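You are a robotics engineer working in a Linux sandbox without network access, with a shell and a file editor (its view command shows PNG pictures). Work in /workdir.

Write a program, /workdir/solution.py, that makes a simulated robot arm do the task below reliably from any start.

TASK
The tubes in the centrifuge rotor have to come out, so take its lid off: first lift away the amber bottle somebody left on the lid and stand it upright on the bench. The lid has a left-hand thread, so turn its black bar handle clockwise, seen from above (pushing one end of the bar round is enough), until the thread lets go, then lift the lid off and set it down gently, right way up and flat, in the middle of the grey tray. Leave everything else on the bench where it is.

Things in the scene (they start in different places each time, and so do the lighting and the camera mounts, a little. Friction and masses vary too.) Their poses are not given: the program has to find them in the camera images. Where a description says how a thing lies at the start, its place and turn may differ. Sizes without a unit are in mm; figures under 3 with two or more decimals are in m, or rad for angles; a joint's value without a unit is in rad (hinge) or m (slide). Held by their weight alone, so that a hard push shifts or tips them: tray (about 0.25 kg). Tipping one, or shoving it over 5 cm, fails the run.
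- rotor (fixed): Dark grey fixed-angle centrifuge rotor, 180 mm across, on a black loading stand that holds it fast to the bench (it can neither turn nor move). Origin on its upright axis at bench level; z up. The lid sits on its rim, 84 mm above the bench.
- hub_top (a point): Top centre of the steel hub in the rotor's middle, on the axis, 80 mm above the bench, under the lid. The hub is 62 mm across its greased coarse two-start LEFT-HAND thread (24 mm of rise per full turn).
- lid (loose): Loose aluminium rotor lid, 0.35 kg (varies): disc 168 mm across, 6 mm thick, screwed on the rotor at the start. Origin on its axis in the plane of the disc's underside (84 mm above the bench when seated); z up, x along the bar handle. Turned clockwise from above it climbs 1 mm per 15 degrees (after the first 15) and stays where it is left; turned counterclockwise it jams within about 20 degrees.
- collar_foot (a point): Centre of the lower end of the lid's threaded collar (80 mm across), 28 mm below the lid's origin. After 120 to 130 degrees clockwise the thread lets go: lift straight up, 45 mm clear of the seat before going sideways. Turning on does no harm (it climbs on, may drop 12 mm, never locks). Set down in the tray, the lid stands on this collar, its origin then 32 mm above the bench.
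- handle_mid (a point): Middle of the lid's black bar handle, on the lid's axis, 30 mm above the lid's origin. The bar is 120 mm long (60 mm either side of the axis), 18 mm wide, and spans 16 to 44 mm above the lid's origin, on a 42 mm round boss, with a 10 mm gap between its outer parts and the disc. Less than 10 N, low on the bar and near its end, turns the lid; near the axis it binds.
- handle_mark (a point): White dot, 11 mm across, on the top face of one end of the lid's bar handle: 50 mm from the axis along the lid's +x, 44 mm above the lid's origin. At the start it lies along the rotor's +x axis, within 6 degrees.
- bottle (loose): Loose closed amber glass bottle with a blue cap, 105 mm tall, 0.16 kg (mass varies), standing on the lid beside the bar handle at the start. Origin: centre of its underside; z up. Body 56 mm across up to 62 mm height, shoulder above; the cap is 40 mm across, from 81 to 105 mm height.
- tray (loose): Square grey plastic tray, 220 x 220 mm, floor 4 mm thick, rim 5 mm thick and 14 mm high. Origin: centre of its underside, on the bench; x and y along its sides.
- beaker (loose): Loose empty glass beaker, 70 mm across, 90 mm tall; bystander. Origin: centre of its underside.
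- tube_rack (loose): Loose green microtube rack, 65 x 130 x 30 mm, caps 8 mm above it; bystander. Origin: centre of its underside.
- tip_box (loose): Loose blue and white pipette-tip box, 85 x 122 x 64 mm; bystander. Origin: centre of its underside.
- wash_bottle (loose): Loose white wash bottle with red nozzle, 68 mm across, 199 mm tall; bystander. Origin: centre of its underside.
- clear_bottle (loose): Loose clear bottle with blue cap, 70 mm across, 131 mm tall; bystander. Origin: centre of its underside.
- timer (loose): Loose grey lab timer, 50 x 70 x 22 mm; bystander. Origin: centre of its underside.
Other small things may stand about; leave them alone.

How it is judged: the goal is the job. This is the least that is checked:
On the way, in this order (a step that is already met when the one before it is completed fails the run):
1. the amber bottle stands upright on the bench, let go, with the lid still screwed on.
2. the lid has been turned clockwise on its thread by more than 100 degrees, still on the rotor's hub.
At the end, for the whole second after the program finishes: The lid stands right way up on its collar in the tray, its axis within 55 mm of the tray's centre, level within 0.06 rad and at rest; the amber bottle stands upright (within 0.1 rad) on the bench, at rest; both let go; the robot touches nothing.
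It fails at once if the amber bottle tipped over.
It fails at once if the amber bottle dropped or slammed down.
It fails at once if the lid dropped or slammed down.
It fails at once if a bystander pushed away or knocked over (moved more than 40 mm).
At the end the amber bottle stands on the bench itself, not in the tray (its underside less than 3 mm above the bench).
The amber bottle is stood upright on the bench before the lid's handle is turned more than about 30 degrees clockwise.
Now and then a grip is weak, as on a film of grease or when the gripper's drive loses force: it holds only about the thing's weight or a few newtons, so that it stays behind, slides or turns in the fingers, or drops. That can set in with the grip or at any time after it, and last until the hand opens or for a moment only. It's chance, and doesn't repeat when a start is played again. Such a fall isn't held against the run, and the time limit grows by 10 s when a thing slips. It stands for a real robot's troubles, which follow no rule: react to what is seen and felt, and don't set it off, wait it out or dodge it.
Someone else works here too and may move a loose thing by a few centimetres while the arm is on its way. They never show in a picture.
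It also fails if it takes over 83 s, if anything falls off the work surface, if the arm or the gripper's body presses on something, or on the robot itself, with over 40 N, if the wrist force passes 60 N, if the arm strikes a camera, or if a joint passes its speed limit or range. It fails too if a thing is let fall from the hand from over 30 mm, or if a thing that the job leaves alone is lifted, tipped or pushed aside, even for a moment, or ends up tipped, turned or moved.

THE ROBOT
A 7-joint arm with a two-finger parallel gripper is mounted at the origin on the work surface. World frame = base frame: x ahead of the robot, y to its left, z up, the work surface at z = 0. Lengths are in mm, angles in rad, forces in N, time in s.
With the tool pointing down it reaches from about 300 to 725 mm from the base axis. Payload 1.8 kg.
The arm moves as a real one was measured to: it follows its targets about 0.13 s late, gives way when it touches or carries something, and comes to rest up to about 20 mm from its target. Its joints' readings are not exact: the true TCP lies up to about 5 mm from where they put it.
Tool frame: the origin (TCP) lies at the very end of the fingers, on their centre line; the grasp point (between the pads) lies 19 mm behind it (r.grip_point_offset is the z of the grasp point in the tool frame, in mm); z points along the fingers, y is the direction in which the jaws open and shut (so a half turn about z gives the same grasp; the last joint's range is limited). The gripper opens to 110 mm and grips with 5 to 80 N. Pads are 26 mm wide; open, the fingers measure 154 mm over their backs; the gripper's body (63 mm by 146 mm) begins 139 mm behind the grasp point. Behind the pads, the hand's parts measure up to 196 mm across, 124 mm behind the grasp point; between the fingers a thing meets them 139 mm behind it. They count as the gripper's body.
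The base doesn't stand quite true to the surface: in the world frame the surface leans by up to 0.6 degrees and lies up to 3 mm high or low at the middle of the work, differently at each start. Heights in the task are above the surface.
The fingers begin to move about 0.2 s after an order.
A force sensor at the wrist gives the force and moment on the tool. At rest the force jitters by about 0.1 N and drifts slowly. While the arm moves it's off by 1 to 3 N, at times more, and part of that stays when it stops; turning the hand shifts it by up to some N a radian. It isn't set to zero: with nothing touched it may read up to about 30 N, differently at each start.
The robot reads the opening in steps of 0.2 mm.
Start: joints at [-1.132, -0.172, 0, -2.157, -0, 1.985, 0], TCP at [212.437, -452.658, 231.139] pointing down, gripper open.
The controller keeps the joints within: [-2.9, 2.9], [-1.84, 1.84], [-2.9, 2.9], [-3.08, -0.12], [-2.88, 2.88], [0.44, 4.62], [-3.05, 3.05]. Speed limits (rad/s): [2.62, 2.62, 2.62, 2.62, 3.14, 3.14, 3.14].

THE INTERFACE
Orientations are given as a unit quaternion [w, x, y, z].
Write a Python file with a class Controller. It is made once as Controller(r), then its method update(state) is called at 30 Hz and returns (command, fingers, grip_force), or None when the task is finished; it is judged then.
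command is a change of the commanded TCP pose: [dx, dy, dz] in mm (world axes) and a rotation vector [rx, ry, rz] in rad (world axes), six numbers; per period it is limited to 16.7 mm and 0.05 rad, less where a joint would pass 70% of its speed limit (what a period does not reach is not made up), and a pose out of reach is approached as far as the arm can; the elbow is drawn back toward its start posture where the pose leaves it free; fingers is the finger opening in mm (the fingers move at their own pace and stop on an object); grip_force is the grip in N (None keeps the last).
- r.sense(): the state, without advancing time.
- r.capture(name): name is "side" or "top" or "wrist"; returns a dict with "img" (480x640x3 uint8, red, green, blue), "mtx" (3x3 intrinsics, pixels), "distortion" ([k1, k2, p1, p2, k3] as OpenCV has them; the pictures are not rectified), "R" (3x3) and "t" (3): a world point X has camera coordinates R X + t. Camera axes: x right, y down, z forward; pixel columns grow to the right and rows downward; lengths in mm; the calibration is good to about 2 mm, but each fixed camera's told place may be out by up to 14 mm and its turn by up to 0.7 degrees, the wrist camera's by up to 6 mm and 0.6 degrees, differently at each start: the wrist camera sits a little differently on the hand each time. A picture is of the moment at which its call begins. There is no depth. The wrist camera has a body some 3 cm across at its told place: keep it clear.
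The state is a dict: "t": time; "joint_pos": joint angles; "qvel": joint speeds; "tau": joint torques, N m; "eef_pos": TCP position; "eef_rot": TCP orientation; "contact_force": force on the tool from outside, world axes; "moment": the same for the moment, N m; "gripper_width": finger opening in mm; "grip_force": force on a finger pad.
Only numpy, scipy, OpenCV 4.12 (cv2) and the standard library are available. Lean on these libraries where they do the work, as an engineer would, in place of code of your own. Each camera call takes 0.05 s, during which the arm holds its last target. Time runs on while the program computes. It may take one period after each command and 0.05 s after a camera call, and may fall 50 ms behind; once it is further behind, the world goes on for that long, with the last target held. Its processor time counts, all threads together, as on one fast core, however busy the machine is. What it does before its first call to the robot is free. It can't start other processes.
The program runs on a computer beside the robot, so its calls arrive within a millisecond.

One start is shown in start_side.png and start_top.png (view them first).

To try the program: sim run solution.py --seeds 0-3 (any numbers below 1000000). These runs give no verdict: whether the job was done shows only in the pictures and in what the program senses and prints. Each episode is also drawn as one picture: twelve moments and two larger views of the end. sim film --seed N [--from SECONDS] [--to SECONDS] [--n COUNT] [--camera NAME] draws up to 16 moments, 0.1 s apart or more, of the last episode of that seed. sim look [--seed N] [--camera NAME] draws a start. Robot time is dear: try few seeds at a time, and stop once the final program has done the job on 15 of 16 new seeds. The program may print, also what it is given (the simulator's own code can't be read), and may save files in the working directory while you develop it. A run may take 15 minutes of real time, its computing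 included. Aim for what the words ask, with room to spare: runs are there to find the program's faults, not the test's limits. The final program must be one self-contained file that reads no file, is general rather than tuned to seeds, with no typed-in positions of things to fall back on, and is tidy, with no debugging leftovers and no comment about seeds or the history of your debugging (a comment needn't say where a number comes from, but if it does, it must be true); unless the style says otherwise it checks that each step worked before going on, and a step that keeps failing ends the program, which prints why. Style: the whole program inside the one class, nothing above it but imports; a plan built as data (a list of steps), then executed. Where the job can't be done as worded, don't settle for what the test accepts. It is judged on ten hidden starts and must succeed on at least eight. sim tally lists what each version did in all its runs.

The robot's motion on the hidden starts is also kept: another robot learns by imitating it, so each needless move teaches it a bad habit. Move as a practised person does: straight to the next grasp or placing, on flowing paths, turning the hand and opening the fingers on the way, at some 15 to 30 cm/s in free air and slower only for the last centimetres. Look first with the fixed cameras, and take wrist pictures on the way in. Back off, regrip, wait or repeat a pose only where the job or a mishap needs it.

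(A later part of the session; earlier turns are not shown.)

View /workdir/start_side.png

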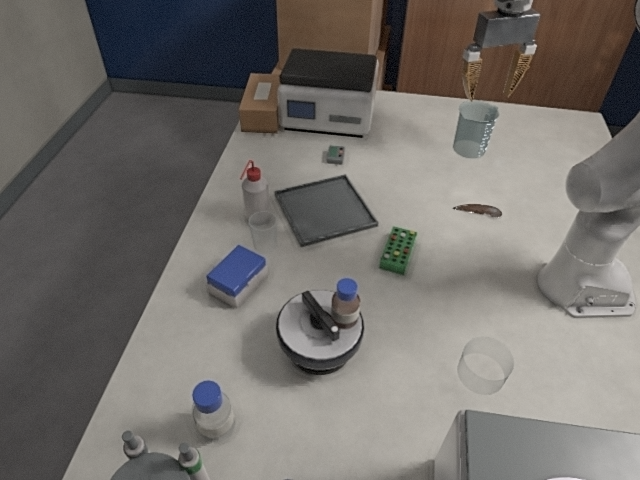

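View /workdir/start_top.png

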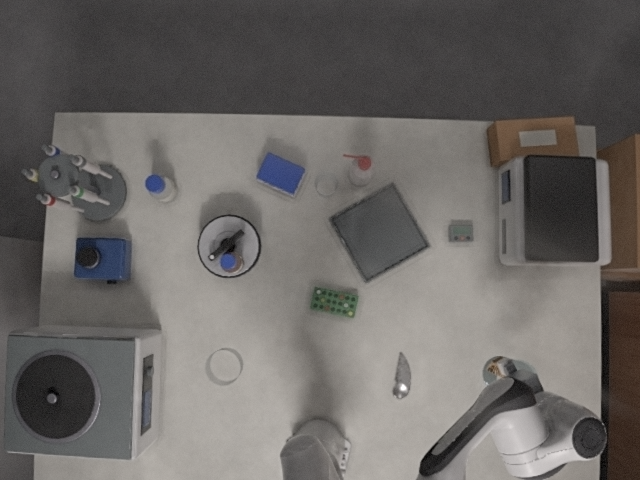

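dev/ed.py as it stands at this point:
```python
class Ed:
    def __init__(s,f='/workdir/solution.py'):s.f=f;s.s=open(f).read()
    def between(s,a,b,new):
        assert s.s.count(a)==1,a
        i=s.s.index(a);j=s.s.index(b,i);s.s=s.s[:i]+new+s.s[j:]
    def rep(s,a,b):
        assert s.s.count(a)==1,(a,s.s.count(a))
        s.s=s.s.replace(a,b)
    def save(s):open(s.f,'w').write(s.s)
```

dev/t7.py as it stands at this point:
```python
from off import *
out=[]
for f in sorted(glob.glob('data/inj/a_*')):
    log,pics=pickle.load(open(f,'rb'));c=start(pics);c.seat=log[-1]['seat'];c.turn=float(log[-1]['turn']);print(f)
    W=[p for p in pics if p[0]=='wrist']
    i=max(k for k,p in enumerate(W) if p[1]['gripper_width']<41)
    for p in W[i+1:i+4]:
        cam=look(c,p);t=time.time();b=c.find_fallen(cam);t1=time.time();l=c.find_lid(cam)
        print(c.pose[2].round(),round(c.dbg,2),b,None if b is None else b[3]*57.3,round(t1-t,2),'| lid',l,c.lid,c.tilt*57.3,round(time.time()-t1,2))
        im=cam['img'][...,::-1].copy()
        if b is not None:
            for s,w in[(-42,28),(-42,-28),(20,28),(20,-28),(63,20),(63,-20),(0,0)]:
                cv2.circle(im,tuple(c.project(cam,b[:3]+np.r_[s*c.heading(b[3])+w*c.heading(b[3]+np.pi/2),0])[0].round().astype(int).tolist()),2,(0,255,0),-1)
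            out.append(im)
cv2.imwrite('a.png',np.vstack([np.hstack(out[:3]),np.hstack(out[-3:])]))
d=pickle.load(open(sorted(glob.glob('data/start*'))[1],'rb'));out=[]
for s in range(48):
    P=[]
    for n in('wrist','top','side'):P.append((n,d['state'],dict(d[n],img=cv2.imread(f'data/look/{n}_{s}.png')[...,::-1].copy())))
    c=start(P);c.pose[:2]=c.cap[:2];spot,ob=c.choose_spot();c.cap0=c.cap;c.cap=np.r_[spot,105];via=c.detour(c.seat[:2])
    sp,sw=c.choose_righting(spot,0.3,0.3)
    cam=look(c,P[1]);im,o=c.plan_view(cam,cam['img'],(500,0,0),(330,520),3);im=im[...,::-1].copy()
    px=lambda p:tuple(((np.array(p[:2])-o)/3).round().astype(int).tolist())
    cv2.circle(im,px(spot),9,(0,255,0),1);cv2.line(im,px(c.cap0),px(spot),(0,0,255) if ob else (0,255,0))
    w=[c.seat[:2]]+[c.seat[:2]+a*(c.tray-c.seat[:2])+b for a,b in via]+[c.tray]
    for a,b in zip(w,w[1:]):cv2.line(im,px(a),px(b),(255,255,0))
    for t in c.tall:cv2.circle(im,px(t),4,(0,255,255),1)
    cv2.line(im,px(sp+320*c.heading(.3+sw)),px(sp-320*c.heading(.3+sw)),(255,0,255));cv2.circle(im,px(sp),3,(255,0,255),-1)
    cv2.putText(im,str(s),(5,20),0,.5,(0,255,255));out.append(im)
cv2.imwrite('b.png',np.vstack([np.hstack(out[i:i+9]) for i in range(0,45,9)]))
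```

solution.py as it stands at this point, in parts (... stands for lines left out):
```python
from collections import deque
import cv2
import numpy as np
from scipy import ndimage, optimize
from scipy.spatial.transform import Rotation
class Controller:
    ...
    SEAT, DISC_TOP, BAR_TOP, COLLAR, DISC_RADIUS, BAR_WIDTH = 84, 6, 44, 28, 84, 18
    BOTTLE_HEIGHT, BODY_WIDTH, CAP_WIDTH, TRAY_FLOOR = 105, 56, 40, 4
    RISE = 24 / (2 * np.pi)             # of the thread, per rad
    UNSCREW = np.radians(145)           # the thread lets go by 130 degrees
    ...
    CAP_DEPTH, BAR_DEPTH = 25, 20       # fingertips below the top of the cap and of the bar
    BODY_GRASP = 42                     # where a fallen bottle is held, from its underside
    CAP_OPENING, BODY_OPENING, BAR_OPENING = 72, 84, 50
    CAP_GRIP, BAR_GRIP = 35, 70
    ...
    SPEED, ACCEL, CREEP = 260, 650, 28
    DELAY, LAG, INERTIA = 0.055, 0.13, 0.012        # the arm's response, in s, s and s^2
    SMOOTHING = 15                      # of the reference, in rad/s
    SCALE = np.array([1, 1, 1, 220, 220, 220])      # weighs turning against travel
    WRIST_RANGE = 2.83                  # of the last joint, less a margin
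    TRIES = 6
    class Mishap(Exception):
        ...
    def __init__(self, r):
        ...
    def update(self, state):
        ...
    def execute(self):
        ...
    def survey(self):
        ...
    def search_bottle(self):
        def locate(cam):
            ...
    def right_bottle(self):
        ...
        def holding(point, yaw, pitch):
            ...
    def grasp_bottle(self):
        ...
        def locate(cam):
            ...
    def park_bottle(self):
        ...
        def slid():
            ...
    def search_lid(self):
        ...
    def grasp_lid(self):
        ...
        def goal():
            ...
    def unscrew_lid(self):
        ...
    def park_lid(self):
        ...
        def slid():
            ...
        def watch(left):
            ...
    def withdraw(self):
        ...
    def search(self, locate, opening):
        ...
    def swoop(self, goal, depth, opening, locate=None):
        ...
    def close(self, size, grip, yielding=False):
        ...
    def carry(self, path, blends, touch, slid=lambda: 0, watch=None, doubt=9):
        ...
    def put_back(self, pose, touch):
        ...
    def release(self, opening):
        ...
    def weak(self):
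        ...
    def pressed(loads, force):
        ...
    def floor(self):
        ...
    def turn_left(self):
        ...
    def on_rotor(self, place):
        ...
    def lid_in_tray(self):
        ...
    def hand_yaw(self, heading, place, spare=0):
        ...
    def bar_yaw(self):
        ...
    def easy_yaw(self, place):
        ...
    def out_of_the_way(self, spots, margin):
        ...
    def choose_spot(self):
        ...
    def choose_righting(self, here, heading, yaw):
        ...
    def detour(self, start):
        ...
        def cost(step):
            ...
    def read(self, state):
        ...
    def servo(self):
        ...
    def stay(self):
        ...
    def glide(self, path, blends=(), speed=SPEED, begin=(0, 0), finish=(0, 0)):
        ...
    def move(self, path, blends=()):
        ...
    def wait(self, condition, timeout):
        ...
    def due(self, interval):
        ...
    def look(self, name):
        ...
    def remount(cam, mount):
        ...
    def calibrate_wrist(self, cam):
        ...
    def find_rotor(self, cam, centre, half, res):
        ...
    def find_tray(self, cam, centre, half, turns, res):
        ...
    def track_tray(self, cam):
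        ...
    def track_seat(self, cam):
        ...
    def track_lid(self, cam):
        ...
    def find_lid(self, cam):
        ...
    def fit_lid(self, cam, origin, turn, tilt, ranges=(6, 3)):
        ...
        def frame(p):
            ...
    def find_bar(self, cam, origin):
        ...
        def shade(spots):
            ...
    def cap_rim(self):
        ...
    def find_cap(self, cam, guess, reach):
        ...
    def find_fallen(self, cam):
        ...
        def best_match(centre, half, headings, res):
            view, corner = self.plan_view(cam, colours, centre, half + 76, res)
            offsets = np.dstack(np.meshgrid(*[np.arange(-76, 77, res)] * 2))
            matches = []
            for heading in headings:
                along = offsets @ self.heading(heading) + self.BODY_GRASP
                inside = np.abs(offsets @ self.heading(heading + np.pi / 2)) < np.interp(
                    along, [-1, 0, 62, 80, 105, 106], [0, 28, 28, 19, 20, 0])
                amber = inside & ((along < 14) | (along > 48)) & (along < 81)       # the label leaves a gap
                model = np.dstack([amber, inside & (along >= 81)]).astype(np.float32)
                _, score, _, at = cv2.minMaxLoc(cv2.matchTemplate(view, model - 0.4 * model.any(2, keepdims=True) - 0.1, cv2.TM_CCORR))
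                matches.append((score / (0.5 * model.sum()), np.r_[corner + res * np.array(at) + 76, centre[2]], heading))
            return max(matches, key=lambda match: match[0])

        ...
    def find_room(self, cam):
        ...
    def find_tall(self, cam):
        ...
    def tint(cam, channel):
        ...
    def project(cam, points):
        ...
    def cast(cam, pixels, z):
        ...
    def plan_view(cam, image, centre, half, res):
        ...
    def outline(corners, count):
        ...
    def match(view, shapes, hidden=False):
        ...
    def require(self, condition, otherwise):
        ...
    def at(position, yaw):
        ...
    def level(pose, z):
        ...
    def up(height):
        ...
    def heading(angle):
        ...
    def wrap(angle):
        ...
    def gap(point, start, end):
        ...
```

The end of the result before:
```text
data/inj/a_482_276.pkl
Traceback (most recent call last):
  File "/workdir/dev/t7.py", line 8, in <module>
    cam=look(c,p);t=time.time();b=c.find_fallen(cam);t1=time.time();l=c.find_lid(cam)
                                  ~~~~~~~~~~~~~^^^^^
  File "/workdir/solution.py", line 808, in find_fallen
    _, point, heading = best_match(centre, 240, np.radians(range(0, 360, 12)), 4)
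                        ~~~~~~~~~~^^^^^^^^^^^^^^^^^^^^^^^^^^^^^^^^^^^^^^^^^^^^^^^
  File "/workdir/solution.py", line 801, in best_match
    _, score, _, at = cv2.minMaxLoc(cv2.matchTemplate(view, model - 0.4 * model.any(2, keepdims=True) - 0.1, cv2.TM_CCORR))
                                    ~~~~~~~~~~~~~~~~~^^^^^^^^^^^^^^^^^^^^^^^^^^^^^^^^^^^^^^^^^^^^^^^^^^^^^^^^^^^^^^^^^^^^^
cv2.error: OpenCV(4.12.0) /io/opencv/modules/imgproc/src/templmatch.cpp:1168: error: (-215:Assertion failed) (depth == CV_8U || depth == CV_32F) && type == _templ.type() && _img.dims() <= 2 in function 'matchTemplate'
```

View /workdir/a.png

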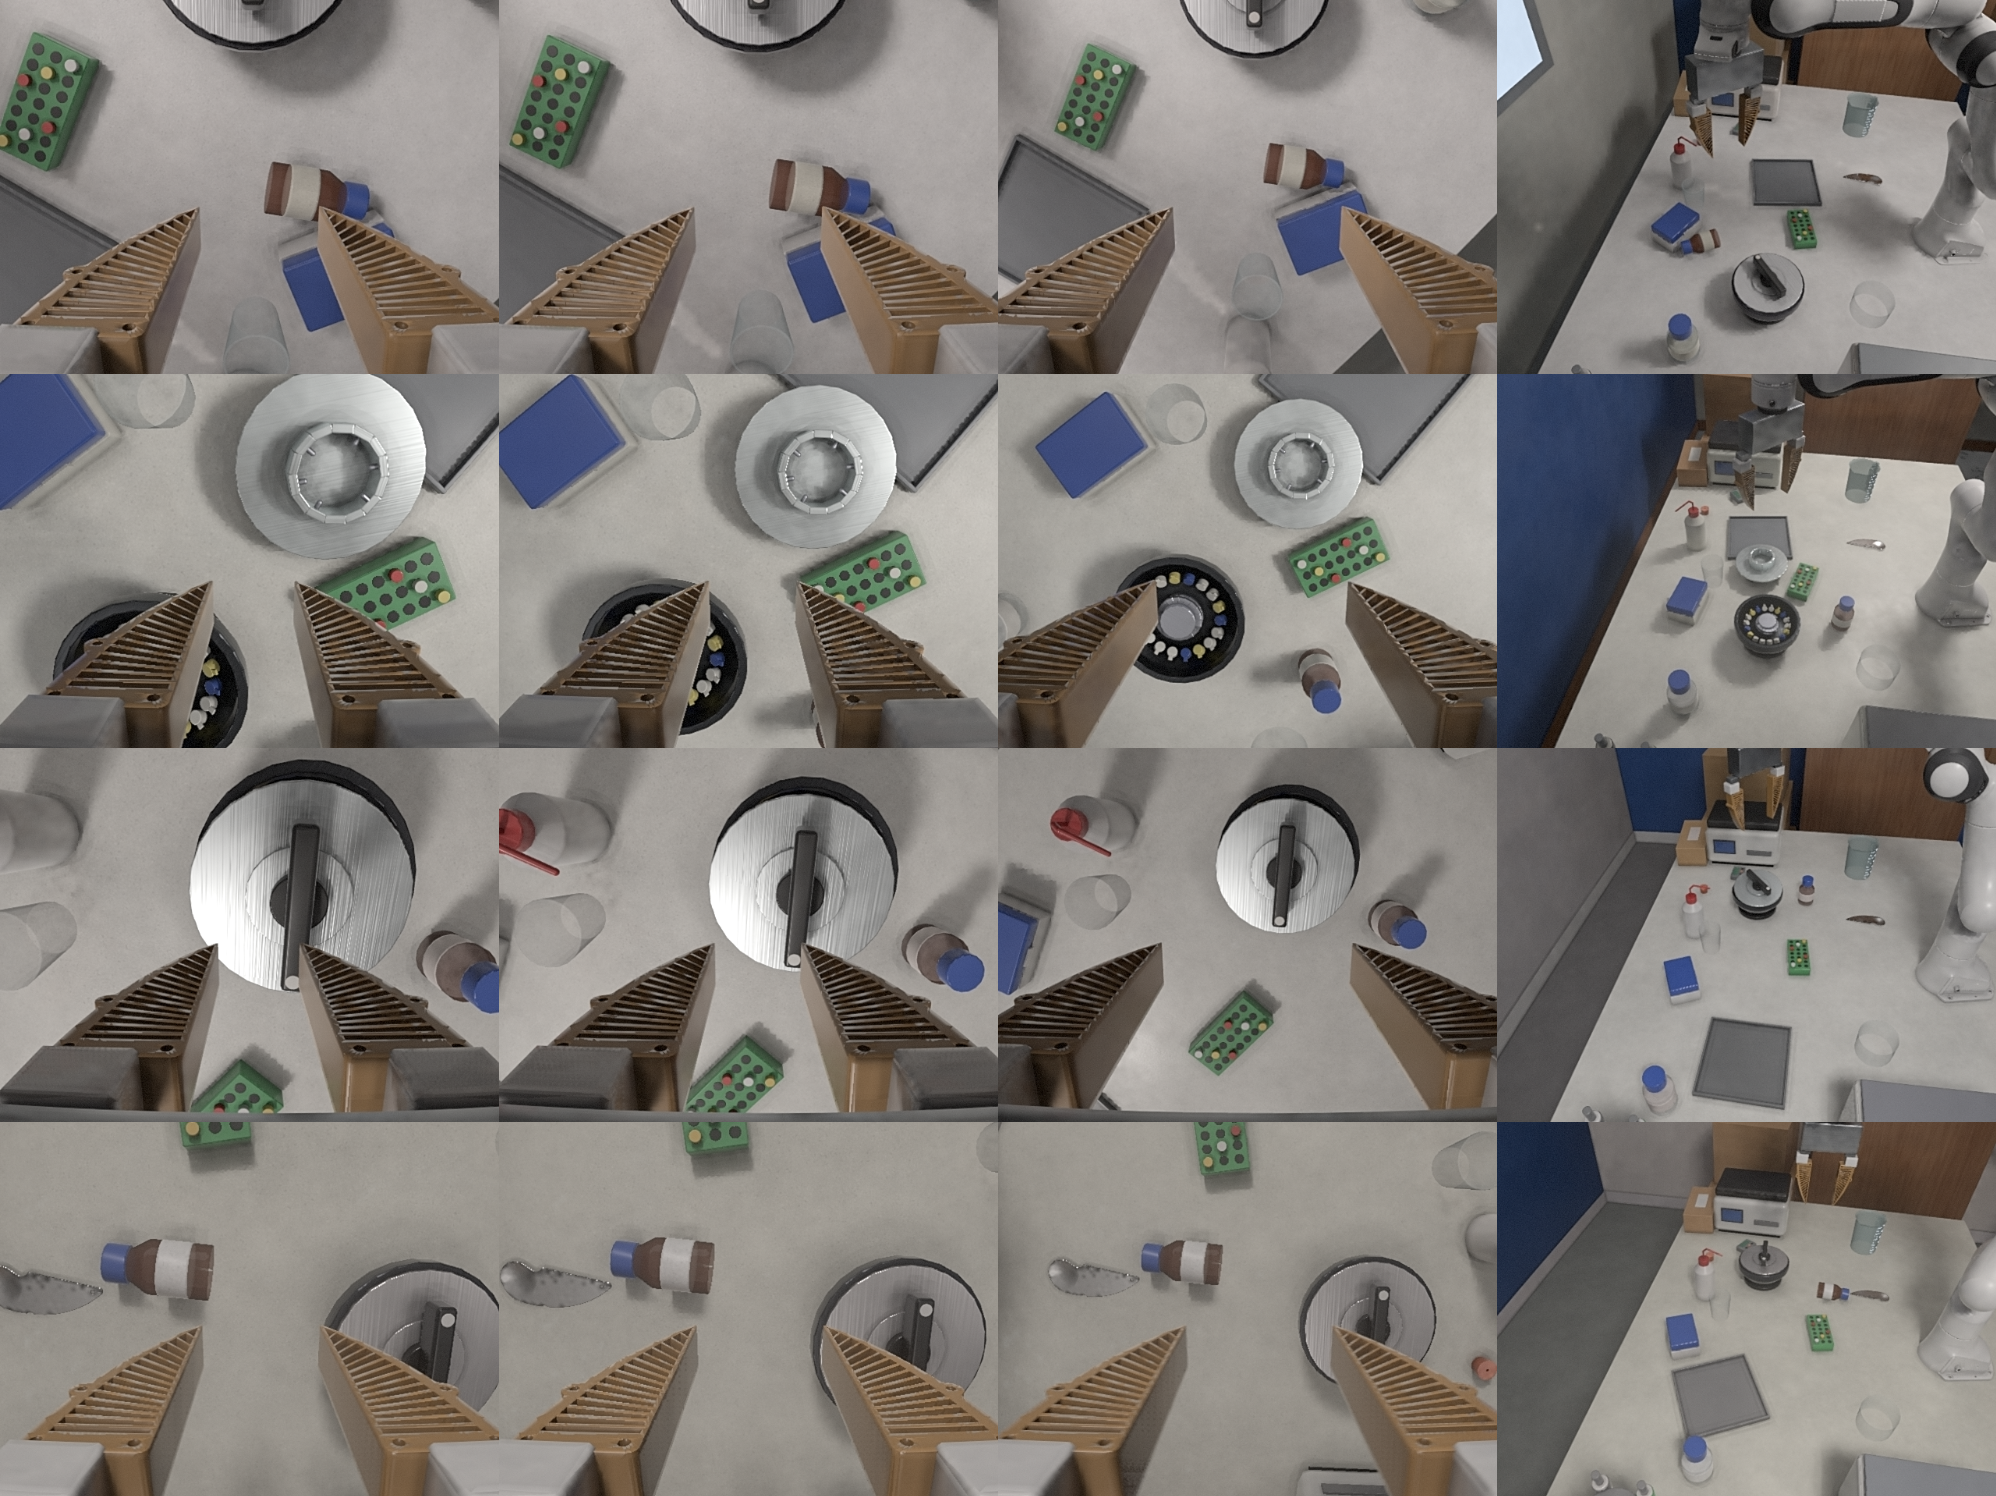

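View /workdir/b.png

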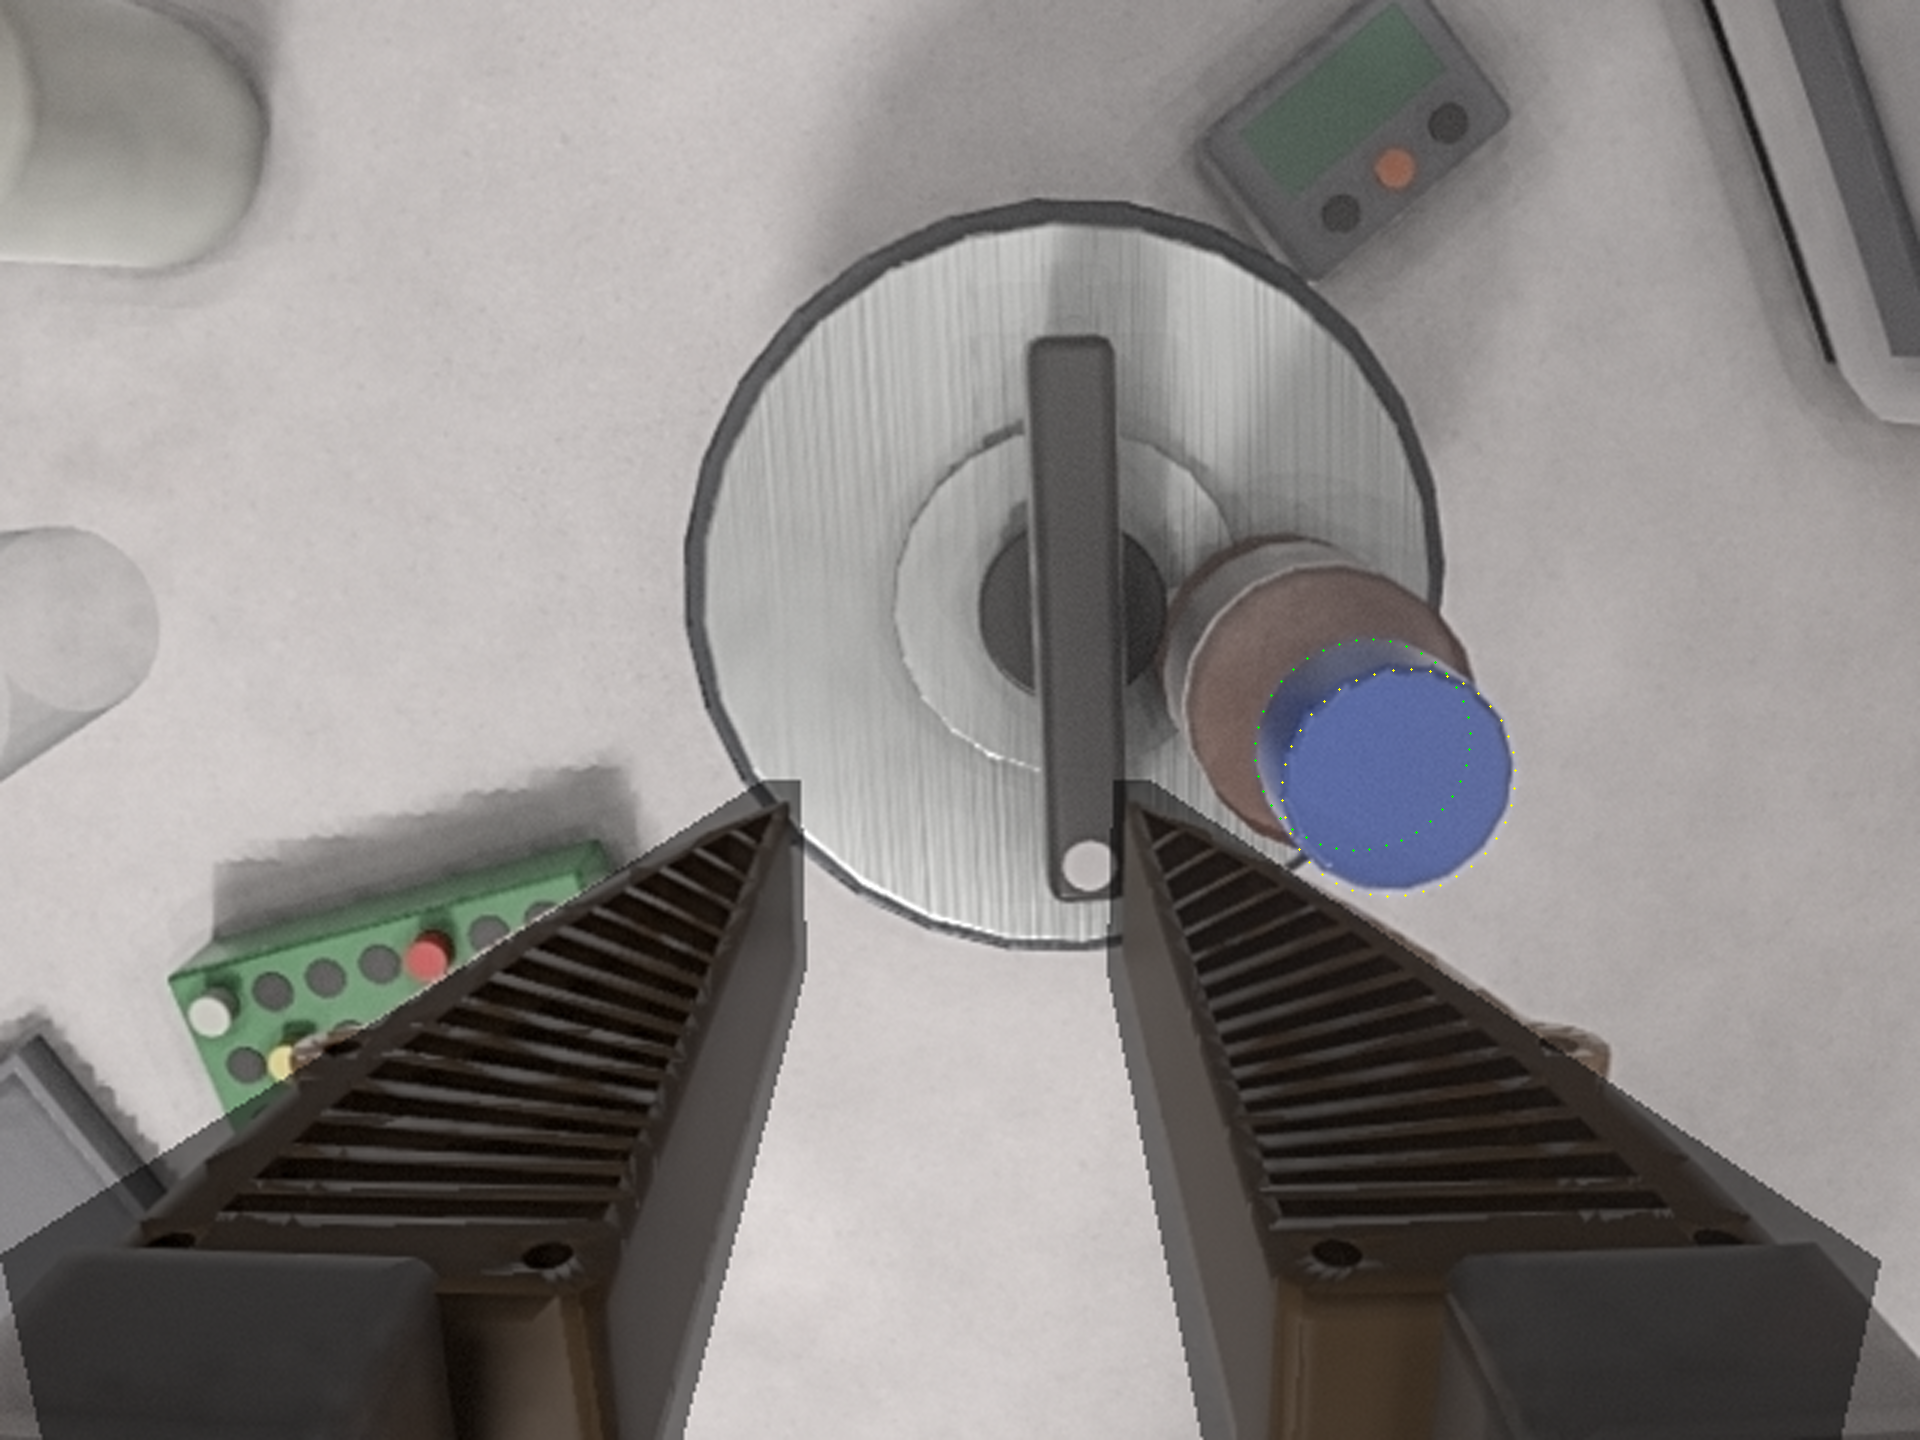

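```bash
cd /workdir/dev; python3 - <<'E'
from ed import Ed
e=Ed()
e.rep("cv2.matchTemplate(view, model - 0.4 * model.any(2, keepdims=True) - 0.1, cv2.TM_CCORR)","cv2.matchTemplate(view, 1.25 * model - 0.25, cv2.TM_CCORR)")
e.rep("score / (0.5 * model.sum())","score / model.sum()")
e.save()
E
cd ..; rm a.png b.png; sed -i "s/cv2.imwrite('a.png',np.vstack(\[np.hstack(out\[:3\]),np.hstack(out\[-3:\])\]))/cv2.imwrite('a.png',np.hstack([out[0],out[-1]]))/" dev/t7.py; OMP_NUM_THREADS=1 python3 dev/t7.py
```

```text
data/inj/a_482_276.pkl
230.0 0.61 [686.6 146.6  33.4   0.6] 32.002357164568025 0.18 | lid False [482.0 276.0  84.0] [0.0 0.0] 0.37
248.0 0.66 [686.7 145.8  33.4   0.6] 32.002357164568025 0.17 | lid False [482.0 276.0  84.0] [0.0 0.0] 0.11
360.0 0.68 [685.5 144.4  33.4   0.5] 30.00220984178252 0.18 | lid True [490.3 282.9  90.1] [-0.1  0.2] 0.36
data/inj/a_521_189.pkl
181.0 0 None None 0.13 | lid False [521.0 189.0  84.0] [0.0 0.0] 0.44
247.0 0.12 None None 0.15 | lid False [521.0 189.0  84.0] [0.0 0.0] 0.36
356.0 0.46 [323.8 115.9  30.1   2.8] 160.01178582284012 0.17 | lid False [521.0 189.0  84.0] [0.0 0.0] 0.56
data/inj/a_584_-261.pkl
178.0 0.48 [ 431.9 -322.3   25.5    3.3] 190.01399566462266 0.17 | lid False [ 584.0 -261.0   84.0] [0.0 0.0] 0.6
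242.0 0.47 [ 435.8 -321.8   25.5    3.3] 190.01399566462266 0.15 | lid False [ 584.0 -261.0   84.0] [0.0 0.0] 0.54
353.0 0.45 None None 0.15 | lid False [ 584.0 -261.0   84.0] [0.0 0.0] 0.49
data/inj/a_602_-255.pkl
209.0 0.84 [ 344.8 -202.3   28.9    3.1] 178.01311172790963 0.15 | lid False [ 602.0 -255.0   84.0] [0.0 0.0] 0.37
243.0 0.83 [ 345.7 -202.6   28.9    3.1] 176.01296440512414 0.14 | lid False [ 602.0 -255.0   84.0] [0.0 0.0] 0.38
356.0 0.83 [ 347.4 -201.1   28.9    3.1] 178.01311172790963 0.18 | lid True [ 590.8 -260.5   85.8] [-0.3  0.1] 0.19
```

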